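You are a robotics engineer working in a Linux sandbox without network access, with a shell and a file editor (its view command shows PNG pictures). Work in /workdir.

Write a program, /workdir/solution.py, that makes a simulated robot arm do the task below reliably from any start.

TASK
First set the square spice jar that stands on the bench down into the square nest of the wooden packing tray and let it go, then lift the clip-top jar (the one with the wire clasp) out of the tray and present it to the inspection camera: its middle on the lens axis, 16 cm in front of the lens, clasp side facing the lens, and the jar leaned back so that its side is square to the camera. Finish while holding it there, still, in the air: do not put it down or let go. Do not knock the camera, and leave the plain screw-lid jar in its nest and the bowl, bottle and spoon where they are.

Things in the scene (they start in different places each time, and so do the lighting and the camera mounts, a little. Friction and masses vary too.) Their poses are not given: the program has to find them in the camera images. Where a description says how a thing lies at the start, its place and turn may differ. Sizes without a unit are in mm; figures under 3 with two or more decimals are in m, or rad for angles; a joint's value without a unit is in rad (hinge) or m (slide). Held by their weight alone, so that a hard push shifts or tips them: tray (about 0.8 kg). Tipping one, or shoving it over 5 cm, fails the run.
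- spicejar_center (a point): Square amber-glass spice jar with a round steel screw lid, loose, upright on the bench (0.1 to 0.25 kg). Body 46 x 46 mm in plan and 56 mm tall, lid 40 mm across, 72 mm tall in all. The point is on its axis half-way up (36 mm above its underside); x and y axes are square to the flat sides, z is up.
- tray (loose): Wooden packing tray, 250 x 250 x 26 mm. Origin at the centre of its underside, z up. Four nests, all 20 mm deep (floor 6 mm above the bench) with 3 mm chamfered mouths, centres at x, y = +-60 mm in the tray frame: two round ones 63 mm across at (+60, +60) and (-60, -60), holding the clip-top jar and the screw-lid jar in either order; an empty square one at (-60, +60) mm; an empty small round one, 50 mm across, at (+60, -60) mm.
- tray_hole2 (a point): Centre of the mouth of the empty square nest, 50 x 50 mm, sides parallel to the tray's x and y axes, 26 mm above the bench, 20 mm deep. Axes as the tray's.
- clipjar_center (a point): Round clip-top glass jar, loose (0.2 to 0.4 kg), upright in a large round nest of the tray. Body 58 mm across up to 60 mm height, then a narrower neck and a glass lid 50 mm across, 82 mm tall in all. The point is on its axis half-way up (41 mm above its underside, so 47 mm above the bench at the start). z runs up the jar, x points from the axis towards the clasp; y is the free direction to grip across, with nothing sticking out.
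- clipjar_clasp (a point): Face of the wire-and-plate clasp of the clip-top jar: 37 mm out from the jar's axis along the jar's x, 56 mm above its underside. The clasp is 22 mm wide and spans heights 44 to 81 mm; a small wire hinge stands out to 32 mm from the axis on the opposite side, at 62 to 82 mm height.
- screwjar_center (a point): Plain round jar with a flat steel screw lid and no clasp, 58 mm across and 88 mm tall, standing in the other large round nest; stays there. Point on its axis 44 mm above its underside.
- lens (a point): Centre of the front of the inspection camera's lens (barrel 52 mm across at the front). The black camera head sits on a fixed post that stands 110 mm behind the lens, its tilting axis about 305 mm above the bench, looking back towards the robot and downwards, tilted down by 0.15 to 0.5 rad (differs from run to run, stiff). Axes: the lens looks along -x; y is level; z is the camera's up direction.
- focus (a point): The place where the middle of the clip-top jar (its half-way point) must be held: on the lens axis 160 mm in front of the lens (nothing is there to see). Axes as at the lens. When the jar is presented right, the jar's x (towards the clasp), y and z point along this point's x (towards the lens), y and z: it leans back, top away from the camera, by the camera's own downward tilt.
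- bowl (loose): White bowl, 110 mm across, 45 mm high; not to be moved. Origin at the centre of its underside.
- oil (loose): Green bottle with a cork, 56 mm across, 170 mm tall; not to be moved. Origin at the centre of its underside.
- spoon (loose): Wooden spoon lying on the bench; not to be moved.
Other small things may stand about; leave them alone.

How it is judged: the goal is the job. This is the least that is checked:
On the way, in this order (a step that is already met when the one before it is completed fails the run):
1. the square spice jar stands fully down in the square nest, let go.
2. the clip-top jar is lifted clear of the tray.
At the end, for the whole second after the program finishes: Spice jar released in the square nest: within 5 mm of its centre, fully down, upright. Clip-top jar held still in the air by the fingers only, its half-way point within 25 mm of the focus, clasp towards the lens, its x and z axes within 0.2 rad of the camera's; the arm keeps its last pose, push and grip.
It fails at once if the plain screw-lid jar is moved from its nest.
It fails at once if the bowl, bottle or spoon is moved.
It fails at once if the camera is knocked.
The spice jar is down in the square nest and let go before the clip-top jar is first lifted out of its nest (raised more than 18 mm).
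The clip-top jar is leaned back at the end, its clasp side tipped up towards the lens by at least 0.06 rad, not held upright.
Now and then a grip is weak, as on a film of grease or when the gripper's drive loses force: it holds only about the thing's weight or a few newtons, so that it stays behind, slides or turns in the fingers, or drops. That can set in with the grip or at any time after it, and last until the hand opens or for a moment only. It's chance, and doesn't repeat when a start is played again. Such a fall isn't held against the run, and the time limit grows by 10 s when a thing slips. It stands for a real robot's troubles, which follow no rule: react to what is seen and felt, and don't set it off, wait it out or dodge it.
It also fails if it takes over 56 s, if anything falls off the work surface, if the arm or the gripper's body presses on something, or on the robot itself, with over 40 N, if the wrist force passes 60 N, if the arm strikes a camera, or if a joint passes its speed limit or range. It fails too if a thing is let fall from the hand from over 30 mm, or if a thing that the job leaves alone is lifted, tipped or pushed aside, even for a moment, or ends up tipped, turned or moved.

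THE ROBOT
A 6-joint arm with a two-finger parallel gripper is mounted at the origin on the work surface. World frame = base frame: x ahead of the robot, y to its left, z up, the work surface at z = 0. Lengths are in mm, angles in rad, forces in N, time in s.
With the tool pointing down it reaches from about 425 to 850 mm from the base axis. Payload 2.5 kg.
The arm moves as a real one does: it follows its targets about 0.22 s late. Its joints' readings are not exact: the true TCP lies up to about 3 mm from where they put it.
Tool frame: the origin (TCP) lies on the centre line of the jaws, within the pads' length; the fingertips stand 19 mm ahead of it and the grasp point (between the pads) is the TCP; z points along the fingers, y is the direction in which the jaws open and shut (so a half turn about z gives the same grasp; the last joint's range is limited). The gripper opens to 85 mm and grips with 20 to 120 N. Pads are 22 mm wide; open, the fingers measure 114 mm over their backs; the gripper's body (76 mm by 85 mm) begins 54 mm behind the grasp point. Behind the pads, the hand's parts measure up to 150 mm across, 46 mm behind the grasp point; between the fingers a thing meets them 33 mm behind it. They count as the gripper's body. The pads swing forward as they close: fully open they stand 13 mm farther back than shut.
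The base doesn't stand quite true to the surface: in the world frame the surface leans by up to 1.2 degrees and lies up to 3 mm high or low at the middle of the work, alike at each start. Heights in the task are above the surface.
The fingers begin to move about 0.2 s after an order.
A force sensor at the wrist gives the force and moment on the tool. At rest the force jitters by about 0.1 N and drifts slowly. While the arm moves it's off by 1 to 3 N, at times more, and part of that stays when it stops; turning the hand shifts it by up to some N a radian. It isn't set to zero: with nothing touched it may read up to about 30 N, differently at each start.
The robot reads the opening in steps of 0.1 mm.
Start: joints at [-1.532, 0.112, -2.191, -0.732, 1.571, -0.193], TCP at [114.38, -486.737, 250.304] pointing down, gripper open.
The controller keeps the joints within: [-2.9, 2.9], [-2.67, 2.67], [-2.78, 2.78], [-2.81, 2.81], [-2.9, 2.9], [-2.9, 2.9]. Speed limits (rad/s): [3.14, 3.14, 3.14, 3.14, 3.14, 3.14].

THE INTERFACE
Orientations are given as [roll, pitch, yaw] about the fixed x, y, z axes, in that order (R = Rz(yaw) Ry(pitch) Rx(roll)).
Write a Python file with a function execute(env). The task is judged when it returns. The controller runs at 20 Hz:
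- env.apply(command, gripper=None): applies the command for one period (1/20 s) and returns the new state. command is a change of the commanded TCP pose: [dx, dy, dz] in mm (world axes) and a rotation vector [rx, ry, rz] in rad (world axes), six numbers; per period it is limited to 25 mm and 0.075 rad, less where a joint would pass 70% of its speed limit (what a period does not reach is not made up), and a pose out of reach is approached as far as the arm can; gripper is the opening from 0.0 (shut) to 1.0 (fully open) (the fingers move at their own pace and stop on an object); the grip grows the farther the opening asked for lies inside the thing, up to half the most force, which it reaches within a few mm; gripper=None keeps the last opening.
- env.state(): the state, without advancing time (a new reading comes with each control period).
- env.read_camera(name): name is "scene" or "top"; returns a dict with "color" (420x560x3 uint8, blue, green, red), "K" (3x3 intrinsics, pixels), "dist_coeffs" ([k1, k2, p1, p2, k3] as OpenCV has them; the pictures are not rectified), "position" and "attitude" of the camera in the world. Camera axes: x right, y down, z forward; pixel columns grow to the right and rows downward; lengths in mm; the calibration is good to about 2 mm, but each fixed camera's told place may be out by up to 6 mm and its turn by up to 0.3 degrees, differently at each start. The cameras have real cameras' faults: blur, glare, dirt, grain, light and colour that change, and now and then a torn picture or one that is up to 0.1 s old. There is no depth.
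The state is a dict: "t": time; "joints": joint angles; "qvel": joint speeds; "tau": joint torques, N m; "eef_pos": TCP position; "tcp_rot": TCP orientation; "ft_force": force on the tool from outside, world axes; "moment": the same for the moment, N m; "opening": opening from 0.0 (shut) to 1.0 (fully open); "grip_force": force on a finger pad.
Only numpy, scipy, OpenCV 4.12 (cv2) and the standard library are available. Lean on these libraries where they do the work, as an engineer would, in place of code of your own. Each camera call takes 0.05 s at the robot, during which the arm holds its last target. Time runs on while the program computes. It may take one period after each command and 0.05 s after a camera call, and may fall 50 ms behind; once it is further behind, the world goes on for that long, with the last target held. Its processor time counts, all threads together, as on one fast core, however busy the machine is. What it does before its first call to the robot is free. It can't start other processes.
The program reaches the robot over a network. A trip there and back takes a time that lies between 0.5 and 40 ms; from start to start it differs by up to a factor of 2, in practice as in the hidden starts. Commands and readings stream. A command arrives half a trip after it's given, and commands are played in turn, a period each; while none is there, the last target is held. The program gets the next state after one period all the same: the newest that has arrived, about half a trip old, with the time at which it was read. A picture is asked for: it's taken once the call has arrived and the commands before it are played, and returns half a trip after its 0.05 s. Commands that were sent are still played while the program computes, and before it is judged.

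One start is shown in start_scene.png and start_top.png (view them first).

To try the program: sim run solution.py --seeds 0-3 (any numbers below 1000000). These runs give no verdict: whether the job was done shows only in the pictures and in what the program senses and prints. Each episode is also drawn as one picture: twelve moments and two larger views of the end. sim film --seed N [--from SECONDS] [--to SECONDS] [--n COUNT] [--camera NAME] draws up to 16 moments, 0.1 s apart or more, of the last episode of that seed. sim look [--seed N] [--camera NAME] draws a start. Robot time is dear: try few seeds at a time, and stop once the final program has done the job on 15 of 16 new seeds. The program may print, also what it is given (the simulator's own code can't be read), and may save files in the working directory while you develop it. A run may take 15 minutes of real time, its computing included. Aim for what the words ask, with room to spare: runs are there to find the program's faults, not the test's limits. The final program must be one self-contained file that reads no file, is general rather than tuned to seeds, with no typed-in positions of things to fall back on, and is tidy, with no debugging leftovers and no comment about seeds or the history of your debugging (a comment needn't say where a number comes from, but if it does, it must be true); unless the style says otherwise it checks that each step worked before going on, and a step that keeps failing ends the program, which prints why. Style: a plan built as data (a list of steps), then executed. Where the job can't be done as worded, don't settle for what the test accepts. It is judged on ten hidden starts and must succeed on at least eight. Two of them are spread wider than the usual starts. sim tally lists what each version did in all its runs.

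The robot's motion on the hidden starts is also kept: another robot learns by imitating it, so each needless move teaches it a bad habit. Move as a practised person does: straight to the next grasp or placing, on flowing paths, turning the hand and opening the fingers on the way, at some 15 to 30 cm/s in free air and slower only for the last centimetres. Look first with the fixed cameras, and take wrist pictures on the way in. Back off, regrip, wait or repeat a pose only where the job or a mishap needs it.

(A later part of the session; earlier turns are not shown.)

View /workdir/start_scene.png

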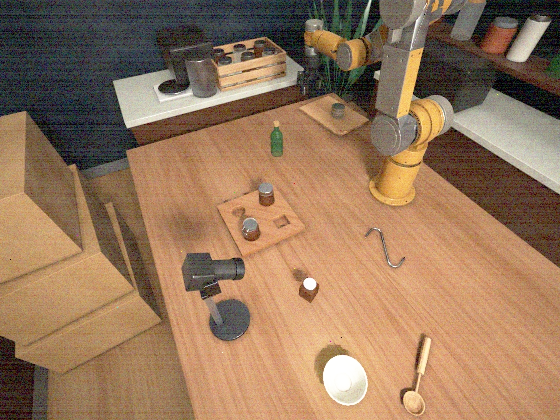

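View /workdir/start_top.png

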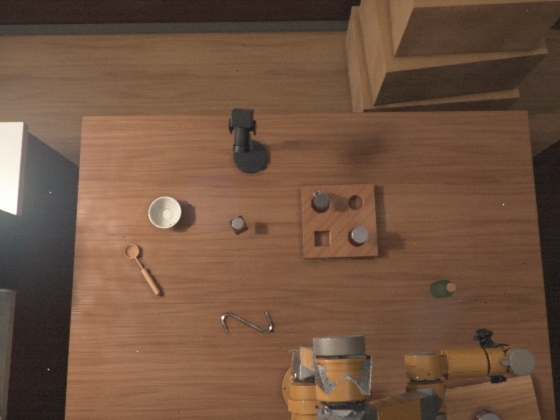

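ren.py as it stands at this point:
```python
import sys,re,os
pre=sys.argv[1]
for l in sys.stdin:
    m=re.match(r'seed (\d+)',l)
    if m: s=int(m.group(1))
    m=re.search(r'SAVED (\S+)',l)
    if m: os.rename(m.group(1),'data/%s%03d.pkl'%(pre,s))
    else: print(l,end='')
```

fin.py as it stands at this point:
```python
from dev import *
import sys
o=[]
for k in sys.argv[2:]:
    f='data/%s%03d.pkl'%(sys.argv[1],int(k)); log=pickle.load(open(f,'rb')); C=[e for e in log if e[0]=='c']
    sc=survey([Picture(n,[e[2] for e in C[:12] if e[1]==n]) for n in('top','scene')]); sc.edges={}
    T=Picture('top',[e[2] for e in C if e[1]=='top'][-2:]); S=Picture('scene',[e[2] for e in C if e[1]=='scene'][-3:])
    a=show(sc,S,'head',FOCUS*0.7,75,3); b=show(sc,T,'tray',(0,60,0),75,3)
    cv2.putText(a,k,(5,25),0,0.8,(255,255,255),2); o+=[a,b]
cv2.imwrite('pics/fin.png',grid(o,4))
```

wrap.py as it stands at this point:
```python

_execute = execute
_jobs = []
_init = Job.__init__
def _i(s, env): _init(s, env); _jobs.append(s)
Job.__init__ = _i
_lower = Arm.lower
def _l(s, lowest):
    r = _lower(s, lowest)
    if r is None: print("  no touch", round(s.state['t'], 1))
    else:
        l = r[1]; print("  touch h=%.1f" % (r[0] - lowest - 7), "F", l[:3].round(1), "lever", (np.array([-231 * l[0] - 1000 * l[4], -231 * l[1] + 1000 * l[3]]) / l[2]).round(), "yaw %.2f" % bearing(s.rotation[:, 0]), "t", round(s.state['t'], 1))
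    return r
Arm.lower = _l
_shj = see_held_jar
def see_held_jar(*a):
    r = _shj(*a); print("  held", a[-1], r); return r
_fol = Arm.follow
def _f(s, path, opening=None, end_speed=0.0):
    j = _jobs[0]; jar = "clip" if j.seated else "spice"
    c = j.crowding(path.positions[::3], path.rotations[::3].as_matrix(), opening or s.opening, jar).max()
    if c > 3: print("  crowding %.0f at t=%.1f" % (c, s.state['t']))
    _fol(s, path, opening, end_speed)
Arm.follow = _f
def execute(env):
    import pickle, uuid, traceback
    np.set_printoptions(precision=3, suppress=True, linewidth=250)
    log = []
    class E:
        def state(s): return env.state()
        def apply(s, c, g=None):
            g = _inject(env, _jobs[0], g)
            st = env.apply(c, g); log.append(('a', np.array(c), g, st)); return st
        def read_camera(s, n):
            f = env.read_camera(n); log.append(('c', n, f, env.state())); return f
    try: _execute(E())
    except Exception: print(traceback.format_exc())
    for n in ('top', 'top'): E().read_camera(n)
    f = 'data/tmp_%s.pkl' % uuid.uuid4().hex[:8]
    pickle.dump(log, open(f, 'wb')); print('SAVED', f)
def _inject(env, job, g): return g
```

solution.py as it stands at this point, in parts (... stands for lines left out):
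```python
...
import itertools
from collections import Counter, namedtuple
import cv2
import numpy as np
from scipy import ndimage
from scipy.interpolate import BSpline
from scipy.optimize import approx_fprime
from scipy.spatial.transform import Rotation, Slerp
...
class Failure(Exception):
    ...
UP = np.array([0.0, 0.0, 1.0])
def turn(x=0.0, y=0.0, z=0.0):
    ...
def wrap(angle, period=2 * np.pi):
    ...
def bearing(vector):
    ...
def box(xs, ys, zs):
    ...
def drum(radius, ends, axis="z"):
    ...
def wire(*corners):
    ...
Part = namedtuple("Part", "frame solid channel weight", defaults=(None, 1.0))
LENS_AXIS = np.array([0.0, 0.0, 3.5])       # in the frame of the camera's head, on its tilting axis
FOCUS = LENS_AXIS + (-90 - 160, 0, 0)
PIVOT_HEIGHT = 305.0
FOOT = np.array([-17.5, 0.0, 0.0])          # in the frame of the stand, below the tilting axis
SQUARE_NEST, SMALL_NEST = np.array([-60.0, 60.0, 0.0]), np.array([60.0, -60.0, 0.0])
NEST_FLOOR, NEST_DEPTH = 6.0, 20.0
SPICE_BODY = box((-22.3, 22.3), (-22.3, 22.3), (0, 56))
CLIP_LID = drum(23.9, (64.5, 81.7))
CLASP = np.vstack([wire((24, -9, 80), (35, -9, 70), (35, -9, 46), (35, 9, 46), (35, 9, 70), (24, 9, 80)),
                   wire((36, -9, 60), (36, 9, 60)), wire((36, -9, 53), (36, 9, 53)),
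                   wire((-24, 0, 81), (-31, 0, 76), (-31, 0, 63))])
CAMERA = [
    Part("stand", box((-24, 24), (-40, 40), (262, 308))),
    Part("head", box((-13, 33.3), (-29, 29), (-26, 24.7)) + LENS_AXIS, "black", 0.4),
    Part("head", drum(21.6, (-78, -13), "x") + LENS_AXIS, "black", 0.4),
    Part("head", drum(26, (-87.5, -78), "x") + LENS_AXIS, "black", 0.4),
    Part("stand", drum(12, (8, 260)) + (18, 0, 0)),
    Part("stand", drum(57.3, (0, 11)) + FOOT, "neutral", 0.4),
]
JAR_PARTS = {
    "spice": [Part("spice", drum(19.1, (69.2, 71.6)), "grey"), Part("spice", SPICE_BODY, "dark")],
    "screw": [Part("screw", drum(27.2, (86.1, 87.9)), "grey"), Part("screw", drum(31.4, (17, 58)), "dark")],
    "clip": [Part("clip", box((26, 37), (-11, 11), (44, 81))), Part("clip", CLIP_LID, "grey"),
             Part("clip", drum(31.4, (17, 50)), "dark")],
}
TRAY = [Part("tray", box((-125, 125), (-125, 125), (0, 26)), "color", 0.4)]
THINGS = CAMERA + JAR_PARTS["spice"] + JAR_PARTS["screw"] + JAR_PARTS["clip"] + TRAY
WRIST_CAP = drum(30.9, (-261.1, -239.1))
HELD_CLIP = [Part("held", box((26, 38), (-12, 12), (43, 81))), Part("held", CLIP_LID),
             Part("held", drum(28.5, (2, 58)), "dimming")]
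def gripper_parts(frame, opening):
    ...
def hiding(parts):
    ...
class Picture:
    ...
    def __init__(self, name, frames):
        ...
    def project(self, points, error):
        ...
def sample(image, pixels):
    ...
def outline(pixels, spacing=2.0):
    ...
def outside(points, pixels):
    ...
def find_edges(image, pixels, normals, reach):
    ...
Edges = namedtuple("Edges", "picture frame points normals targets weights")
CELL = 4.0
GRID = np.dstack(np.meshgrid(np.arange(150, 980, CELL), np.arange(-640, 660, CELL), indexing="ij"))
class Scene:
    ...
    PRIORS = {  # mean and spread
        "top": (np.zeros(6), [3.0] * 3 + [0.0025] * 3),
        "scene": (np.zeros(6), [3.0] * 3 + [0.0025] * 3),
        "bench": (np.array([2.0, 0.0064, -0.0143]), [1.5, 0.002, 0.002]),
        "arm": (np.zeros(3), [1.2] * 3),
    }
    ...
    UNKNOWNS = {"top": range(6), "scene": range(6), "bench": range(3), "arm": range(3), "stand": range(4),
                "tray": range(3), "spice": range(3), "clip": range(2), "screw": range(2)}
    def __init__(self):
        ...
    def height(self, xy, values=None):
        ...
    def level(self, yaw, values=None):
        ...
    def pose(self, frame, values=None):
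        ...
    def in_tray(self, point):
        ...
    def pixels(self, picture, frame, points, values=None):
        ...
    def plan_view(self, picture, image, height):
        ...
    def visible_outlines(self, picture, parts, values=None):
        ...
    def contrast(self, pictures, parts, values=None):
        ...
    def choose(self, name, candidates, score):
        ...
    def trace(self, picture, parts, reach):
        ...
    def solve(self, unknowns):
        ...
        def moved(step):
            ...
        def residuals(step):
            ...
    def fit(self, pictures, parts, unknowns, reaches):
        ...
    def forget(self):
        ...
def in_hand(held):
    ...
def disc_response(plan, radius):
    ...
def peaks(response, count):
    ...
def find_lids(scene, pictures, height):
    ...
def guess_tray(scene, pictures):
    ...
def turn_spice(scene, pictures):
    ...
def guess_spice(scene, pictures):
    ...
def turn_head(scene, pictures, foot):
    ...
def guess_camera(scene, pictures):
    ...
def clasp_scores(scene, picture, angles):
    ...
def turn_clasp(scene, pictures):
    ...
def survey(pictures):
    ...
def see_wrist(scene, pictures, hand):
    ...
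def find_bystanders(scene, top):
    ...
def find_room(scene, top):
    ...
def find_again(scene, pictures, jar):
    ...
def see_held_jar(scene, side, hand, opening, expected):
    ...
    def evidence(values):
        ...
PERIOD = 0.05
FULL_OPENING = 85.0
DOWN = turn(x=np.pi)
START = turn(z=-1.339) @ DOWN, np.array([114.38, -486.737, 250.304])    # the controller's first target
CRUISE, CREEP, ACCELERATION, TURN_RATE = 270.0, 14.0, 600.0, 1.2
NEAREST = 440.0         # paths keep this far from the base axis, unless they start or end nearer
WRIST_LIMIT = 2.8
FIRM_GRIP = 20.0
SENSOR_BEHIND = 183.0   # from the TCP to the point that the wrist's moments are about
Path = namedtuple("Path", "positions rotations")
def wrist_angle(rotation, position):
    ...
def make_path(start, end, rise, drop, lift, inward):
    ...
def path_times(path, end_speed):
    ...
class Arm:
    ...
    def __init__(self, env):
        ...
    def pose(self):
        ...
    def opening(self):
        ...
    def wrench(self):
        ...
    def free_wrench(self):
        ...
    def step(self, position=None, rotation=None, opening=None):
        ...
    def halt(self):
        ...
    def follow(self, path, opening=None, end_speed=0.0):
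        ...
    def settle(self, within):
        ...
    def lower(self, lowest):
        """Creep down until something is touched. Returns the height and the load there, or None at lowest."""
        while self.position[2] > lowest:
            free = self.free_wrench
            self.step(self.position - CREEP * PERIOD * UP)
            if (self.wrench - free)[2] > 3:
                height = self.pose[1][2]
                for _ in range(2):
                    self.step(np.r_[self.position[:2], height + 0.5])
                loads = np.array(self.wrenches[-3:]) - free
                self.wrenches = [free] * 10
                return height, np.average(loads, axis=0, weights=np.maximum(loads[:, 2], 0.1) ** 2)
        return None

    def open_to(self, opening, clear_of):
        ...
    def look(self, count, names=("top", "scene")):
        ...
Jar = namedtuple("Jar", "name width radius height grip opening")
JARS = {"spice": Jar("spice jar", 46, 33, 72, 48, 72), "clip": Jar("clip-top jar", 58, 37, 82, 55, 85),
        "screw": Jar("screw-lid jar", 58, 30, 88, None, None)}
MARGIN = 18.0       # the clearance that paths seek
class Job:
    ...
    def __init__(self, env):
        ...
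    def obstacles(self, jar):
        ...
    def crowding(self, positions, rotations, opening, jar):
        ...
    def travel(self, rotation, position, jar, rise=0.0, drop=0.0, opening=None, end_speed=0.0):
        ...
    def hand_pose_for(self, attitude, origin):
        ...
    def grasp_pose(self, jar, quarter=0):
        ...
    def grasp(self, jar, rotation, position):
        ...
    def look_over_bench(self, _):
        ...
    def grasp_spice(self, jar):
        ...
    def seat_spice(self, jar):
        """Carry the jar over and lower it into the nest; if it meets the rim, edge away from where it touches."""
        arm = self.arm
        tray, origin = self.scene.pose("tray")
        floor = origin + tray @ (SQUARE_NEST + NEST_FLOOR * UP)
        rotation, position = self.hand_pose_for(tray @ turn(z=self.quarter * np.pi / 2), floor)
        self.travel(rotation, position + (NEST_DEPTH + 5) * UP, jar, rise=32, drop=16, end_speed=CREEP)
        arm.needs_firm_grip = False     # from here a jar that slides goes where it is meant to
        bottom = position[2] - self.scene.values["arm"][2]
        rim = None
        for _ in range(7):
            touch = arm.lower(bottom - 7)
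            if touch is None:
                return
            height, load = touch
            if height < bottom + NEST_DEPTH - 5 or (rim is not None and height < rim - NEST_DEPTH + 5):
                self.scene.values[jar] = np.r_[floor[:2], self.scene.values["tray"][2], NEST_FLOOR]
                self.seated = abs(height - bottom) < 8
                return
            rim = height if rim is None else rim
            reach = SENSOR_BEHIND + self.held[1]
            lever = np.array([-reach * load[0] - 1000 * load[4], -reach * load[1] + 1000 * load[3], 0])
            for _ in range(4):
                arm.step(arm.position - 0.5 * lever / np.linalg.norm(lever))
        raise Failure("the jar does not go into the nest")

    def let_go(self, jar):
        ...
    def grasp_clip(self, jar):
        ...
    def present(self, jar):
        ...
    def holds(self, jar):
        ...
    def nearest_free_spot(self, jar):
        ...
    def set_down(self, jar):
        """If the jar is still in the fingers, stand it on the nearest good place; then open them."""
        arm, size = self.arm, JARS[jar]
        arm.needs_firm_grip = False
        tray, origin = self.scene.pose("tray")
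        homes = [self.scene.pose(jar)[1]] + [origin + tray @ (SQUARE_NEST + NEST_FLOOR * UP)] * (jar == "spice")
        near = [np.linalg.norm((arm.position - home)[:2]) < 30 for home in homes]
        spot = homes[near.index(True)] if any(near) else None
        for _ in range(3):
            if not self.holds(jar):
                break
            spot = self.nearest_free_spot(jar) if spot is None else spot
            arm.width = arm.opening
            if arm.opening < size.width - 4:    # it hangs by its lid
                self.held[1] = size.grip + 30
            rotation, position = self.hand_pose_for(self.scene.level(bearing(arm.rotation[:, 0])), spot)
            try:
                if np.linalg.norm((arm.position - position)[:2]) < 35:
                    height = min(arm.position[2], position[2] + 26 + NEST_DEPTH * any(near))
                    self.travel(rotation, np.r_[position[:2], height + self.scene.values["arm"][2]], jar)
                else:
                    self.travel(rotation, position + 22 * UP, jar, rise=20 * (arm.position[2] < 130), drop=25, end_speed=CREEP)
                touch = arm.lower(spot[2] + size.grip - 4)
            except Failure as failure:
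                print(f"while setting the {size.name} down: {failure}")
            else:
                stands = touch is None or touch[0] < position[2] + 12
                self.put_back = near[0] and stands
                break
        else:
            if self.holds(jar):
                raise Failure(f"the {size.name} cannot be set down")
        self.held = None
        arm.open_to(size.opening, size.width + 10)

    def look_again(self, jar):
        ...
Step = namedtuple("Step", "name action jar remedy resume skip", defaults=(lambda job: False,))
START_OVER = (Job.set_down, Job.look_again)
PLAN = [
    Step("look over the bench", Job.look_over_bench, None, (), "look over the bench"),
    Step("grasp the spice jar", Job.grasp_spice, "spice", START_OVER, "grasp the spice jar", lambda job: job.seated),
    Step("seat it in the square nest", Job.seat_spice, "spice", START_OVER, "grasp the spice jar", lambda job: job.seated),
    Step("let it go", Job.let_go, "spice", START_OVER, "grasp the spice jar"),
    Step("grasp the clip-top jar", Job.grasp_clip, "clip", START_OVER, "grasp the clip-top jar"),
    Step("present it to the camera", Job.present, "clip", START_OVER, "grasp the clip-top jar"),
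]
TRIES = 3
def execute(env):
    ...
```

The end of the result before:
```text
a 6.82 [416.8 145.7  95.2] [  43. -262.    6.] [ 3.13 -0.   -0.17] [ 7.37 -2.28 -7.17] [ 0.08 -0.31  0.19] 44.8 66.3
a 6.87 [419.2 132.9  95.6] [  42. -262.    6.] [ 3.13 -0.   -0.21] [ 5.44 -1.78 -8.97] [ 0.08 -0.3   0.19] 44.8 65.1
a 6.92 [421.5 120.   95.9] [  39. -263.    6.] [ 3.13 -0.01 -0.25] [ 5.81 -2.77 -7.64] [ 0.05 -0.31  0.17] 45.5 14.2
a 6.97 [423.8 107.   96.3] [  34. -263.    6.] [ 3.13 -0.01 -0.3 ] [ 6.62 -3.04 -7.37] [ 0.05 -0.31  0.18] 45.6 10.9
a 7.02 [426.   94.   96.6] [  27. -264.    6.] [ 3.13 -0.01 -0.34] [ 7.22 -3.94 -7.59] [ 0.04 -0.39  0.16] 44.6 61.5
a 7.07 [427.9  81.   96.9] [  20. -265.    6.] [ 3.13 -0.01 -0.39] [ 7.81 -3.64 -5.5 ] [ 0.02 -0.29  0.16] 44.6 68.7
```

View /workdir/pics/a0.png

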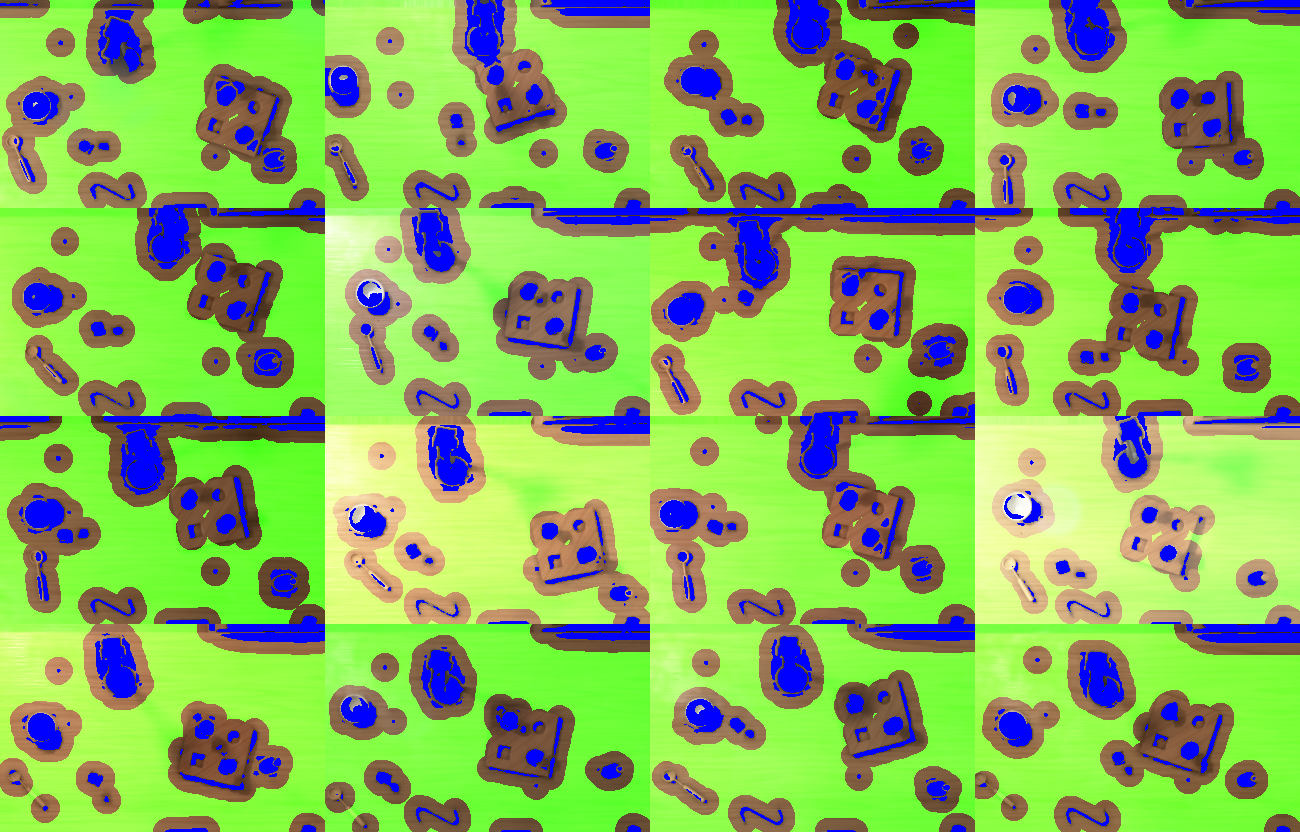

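```bash
cd /workdir; python3 - <<'E'
s=open('solution.py').read()
def rep(a,b):
    global s
    assert s.count(a)==1,(s.count(a),a); s=s.replace(a,b)
rep('''                touch = arm.lower(spot[2] + size.grip - 4)
''','''                arm.lower(spot[2] + size.grip - 4)
''')
rep('''                stands = touch is None or touch[0] < position[2] + 12
                self.put_back = near[0] and stands
''','''                self.put_back = near[0]
''')
rep('''        arm.needs_firm_grip = False
        tray, origin''','''        arm.needs_firm_grip = self.put_back = False
        tray, origin''')
rep('''            if (self.wrench - free)[2] > 3:
''','''            load = self.wrench - free
            if load[2] > 3 or np.hypot(*load[:2]) > 6:
''')
rep('''            rim = height if rim is None else rim
''','''            if rim is not None and np.hypot(*load[:2]) > 1.5 * abs(load[2]):
                return      # held at the side: the jar hangs low in the fingers and is in the nest already
            rim = height if rim is None else rim
''')
rep("weights=np.maximum(loads[:, 2], 0.1) ** 2)","weights=np.linalg.norm(loads[:, :3], axis=1) ** 2)")
rep("        for _ in range(7):\n            touch","        for _ in range(6):\n            touch")
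open('solution.py','w').write(s)
E
cat > inj.py <<'E'

_S = {'t0': None, 'done': False, 'last': 1.0}
def _inject(env, job, g):
    jar, delay, dur, mm = MODE
    if g is not None: _S['last'] = g
    if _S['done']: return g
    t = env.state()['t']
    if _S['t0'] is None and job.held is not None and job.seated == (jar == 'clip'): _S['t0'] = t
    if _S['t0'] is None or t < _S['t0'] + delay: return g
    if t > _S['t0'] + delay + dur or (g is not None and g > 0.5):
        _S['done'] = True; print('  inject over', round(t, 1)); return _S['last']
    return mm / 85
E
run(){ (cat solution.py wrap.py inj.py; echo "MODE=$2") > i$1.py; echo "== $2"; sim run i$1.py --seeds $1 | python3 ren.py s | grep -v "printed\|drawn\|1 run"; }
run 30 "('spice',0.8,0.25,56)"; run 31 "('clip',0.0,99,57.4)"; run 32 "('clip',1.0,99,57.2)"; run 33 "('clip',1.3,0.15,57.9)"; run 34 "('spice',0.7,99,45.3)"; python3 fin.py s 30 31 32 33 34
```

View /workdir/pics/fin.png

```text
== ('spice',0.8,0.25,56)
seed 30: ran (25.62 s, 0.75 s of it while the program computed)
  peaks (forces smoothed over 0.04 s; joint_speed as a share of its limit): {'wrist_N': 5.89, 'joint_speed': 0.39}
      inject over 7.3
    could not seat it in the square nest: the grip went weak
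    while setting the spice jar down: the jar slipped in the fingers
      touch h=-0.2 F [-0.8  0.4  7.1] lever [ 14. -20.] yaw 0.06 t 18.5
      crowding 16 at t=18.8
      held [-0.11  55.953  0.   ] [-0.11  53.61   0.034]
    done
== ('clip',0.0,99,57.4)
seed 31: ran (17.92 s, 0.59 s of it while the program computed)
  peaks (forces smoothed over 0.04 s; joint_speed as a share of its limit): {'wrist_N': 6.16, 'joint_speed': 0.26}
      touch h=0.3 F [-1.1  0.9  5.1] lever [  6. -14.] yaw -0.02 t 10.5
      inject over 10.5
      crowding 16 at t=10.8
      held [-0.174 56.076  0.   ] [-0.174 54.48  -0.019]
    done
== ('clip',1.0,99,57.2)
seed 32: ran (16.07 s, 0.55 s of it while the program computed)
  peaks (forces smoothed over 0.04 s; joint_speed as a share of its limit): {'wrist_N': 14.26, 'joint_speed': 0.53}
      touch h=-0.2 F [-4.5  1.1 14.5] lever [  1. -17.] yaw -0.13 t 9.6
      crowding 16 at t=9.9
      inject over 10.6
      held [ 0.013 55.908  0.   ] [ 0.013 56.182 -0.002]
    done
== ('clip',1.3,0.15,57.9)
seed 33: ran (17.37 s, 0.57 s of it while the program computed)
  peaks (forces smoothed over 0.04 s; joint_speed as a share of its limit): {'wrist_N': 18.74, 'joint_speed': 0.22}
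      touch h=-0.2 F [-7.3  1.9 18.1] lever [ 0. -9.] yaw -0.17 t 10.2
      crowding 17 at t=10.4
      inject over 11.5
      held [-0.155 55.868  0.   ] [-0.155 52.275  0.038]
    done
== ('spice',0.7,99,45.3)
seed 34: ran (17.84 s, 0.58 s of it while the program computed)
  peaks (forces smoothed over 0.04 s; joint_speed as a share of its limit): {'wrist_N': 16.79, 'joint_speed': 0.45}
      touch h=-0.9 F [-6.7  1.6 16.5] lever [  6. -14.] yaw 0.11 t 11.1
      inject over 11.1
      crowding 17 at t=11.3
      held [ 0.01  55.918  0.   ] [ 0.01  54.99  -0.003]
    done
```

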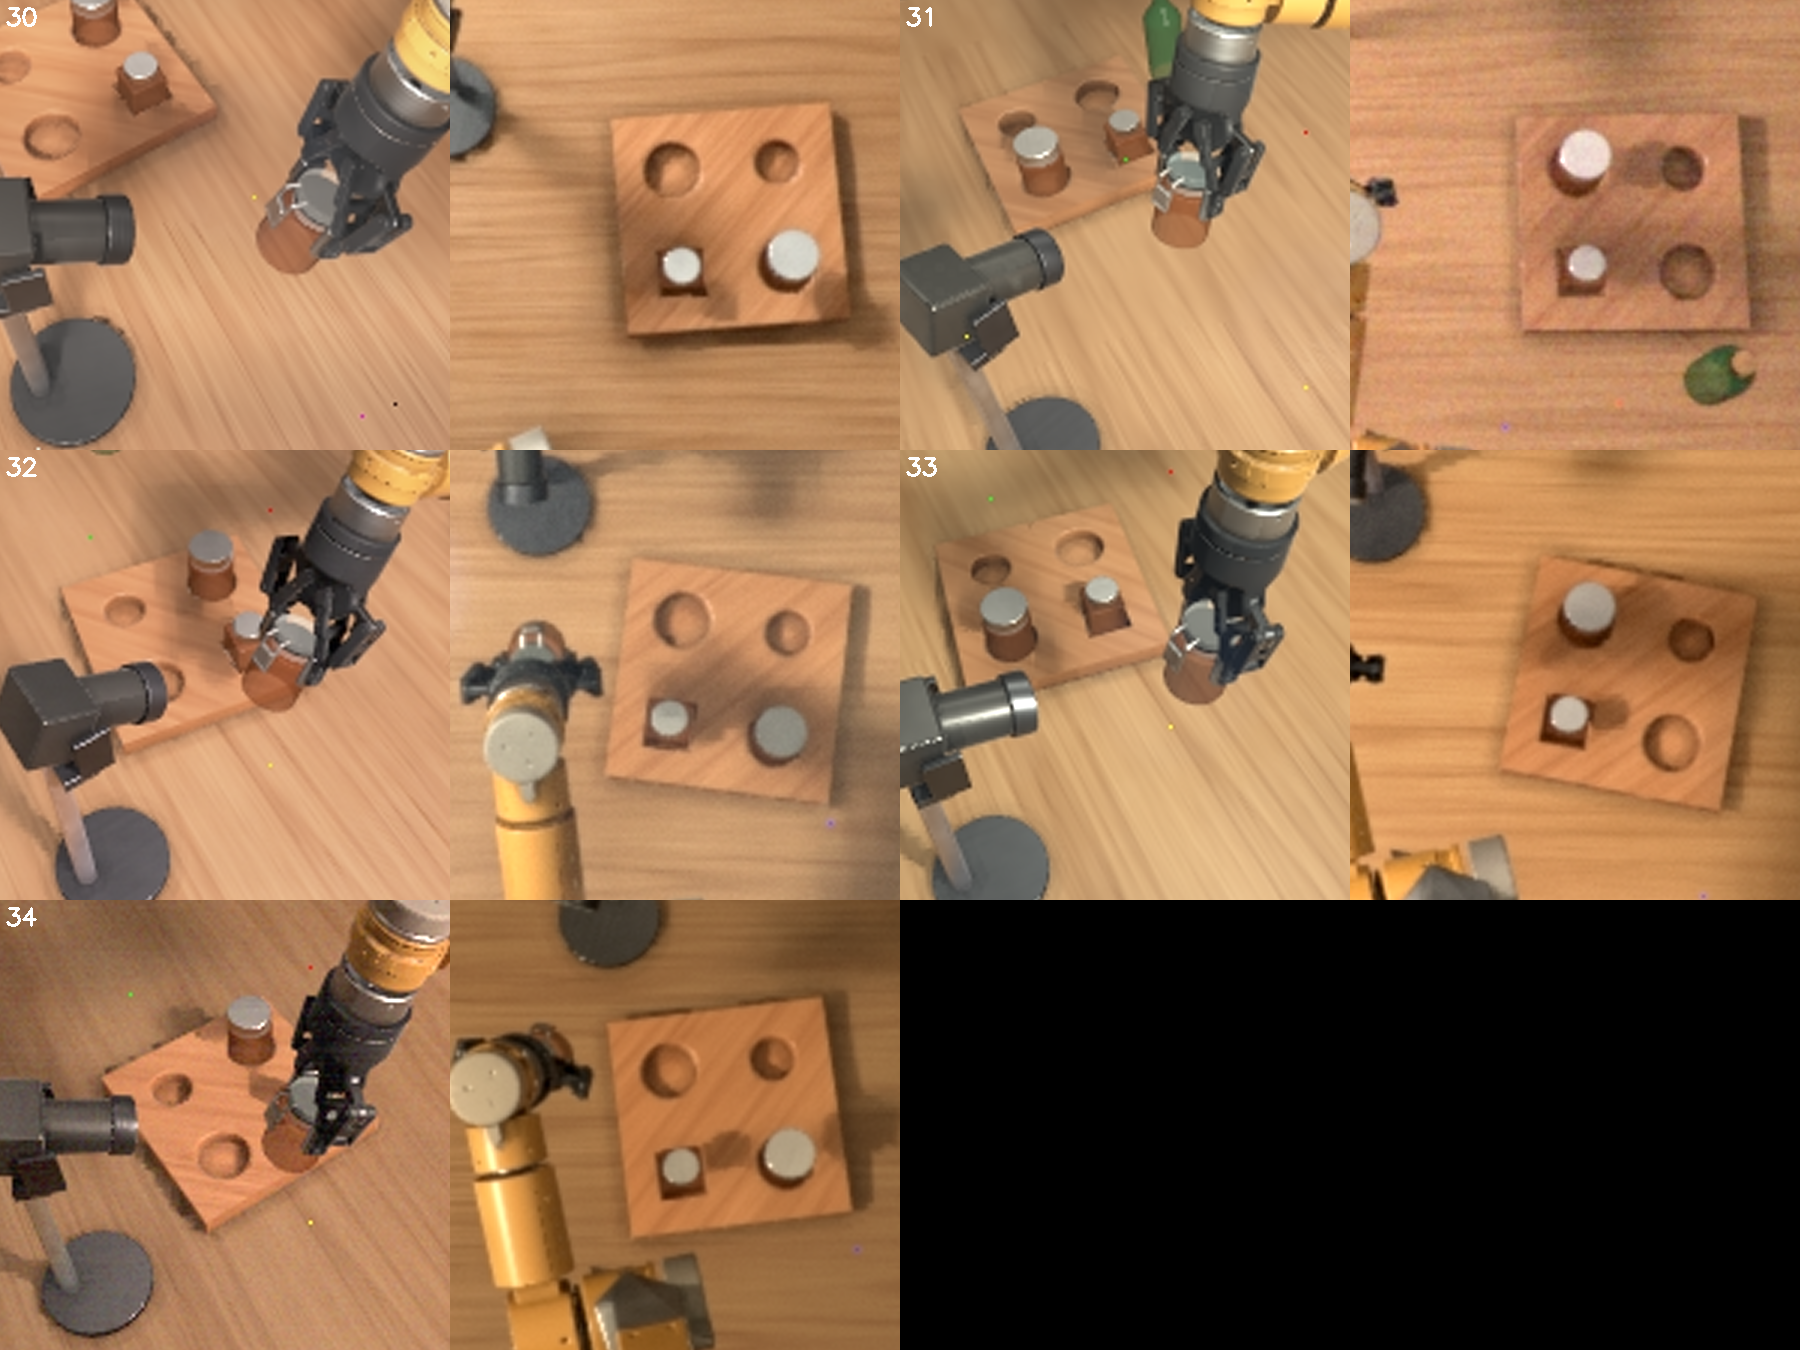

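```bash
cd /workdir; sed -i "s/job.seated == (jar == 'clip')/(job.arm.opening > 50) == (jar == 'clip') and job.arm.needs_firm_grip/; s/    return mm \/ 85/    _S['fake'] = mm is None\n    return g if mm is None else mm \/ 85/; s/_S\['done'\] = True;/_S['done'] = True; _S['fake'] = False;/" inj.py; sed -i "s/st = env.apply(c, g); log/st = env.apply(c, g)\n            if globals().get('_S', {}).get('fake'): st = dict(st, grip_force=6.0)\n            log/" wrap.py
run(){ (cat solution.py wrap.py inj.py; echo "MODE=$2") > i$1.py; echo "== $2"; sim run i$1.py --seeds $1 | python3 ren.py s | grep -v "printed\|drawn\|1 run\|crowding 1[567]"; }
run 35 "('clip',0.05,99,None)"; run 36 "('clip',1.2,99,None)"; run 37 "('clip',1.5,0.1,59)"; run 38 "('spice',1.3,99,None)";  run 39 "('clip',0.3,0.3,66)"; python3 fin.py s 35 36 37 38 39
```

View /workdir/pics/fin.png

```text
== ('clip',0.05,99,None)
seed 35: ran (18.6 s, 0.53 s of it while the program computed)
  peaks (forces smoothed over 0.04 s; joint_speed as a share of its limit): {'wrist_N': 15.81, 'joint_speed': 0.41}
      touch h=-0.2 F [-5.3  1.6 16. ] lever [ 3. 10.] yaw 0.31 t 9.9
    could not present it to the camera: the grip went weak
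      touch h=-2.3 F [-1.3  0.6  8. ] lever [-17.   8.] yaw 1.11 t 13.8
      inject over 13.8
      held [-0.018 56.391  0.   ] [-0.018 56.391  0.   ]
    done
== ('clip',1.2,99,None)
seed 36: ran (28.37 s, 0.75 s of it while the program computed)
  peaks (forces smoothed over 0.04 s; joint_speed as a share of its limit): {'wrist_N': 12.11, 'joint_speed': 0.48}
      touch h=0.1 F [-4.1  1.3 12.8] lever [ 8. -8.] yaw -0.06 t 9.8
    could not present it to the camera: the grip went weak
      touch h=-2.1 F [-1.5  0.4  8.6] lever [12. -0.] yaw 0.28 t 17.6
      inject over 17.6
      held [-0.249 55.906  0.   ] [-0.249 56.435 -0.022]
    done
== ('clip',1.5,0.1,59)
seed 37: ran (21.34 s, 0.59 s of it while the program computed)
  peaks (forces smoothed over 0.04 s; joint_speed as a share of its limit): {'wrist_N': 13.63, 'joint_speed': 0.3}
      touch h=-0.7 F [-4.3  2.  13.4] lever [2. 9.] yaw 0.14 t 11.1
      inject over 15.7
    could not present it to the camera: the grip went weak
    stopped: the clip-top jar is not seen standing upright
== ('spice',1.3,99,None)
seed 38: ran (27.76 s, 0.66 s of it while the program computed)
  peaks (forces smoothed over 0.04 s; joint_speed as a share of its limit): {'wrist_N': 14.62, 'joint_speed': 0.36}
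    could not seat it in the square nest: the grip went weak
      touch h=-1.8 F [-1.3 -0.3 10.9] lever [-15.  -9.] yaw 0.16 t 10.8
      inject over 10.8
      touch h=19.6 F [-1.1  0.5  8.6] lever [24.  2.] yaw 0.09 t 19.3
      touch h=-0.2 F [-2.9  1.4 14.4] lever [-6. -2.] yaw 0.09 t 21.3
      held [-0.049 55.964  0.   ] [-0.049 55.964  0.   ]
    done
== ('clip',0.3,0.3,66)
seed 39: ran (26.68 s, 0.72 s of it while the program computed)
  peaks (forces smoothed over 0.04 s; joint_speed as a share of its limit): {'wrist_N': 10.33, 'joint_speed': 0.3}
      touch h=-0.4 F [-3.9  2.5 10.9] lever [-14. -24.] yaw -0.14 t 10.8
      inject over 14.3
    could not present it to the camera: the grip went weak
    while setting the clip-top jar down: the jar slipped in the fingers
      held [-0.176 56.01   0.   ] [-0.176 54.489 -0.029]
    done
```

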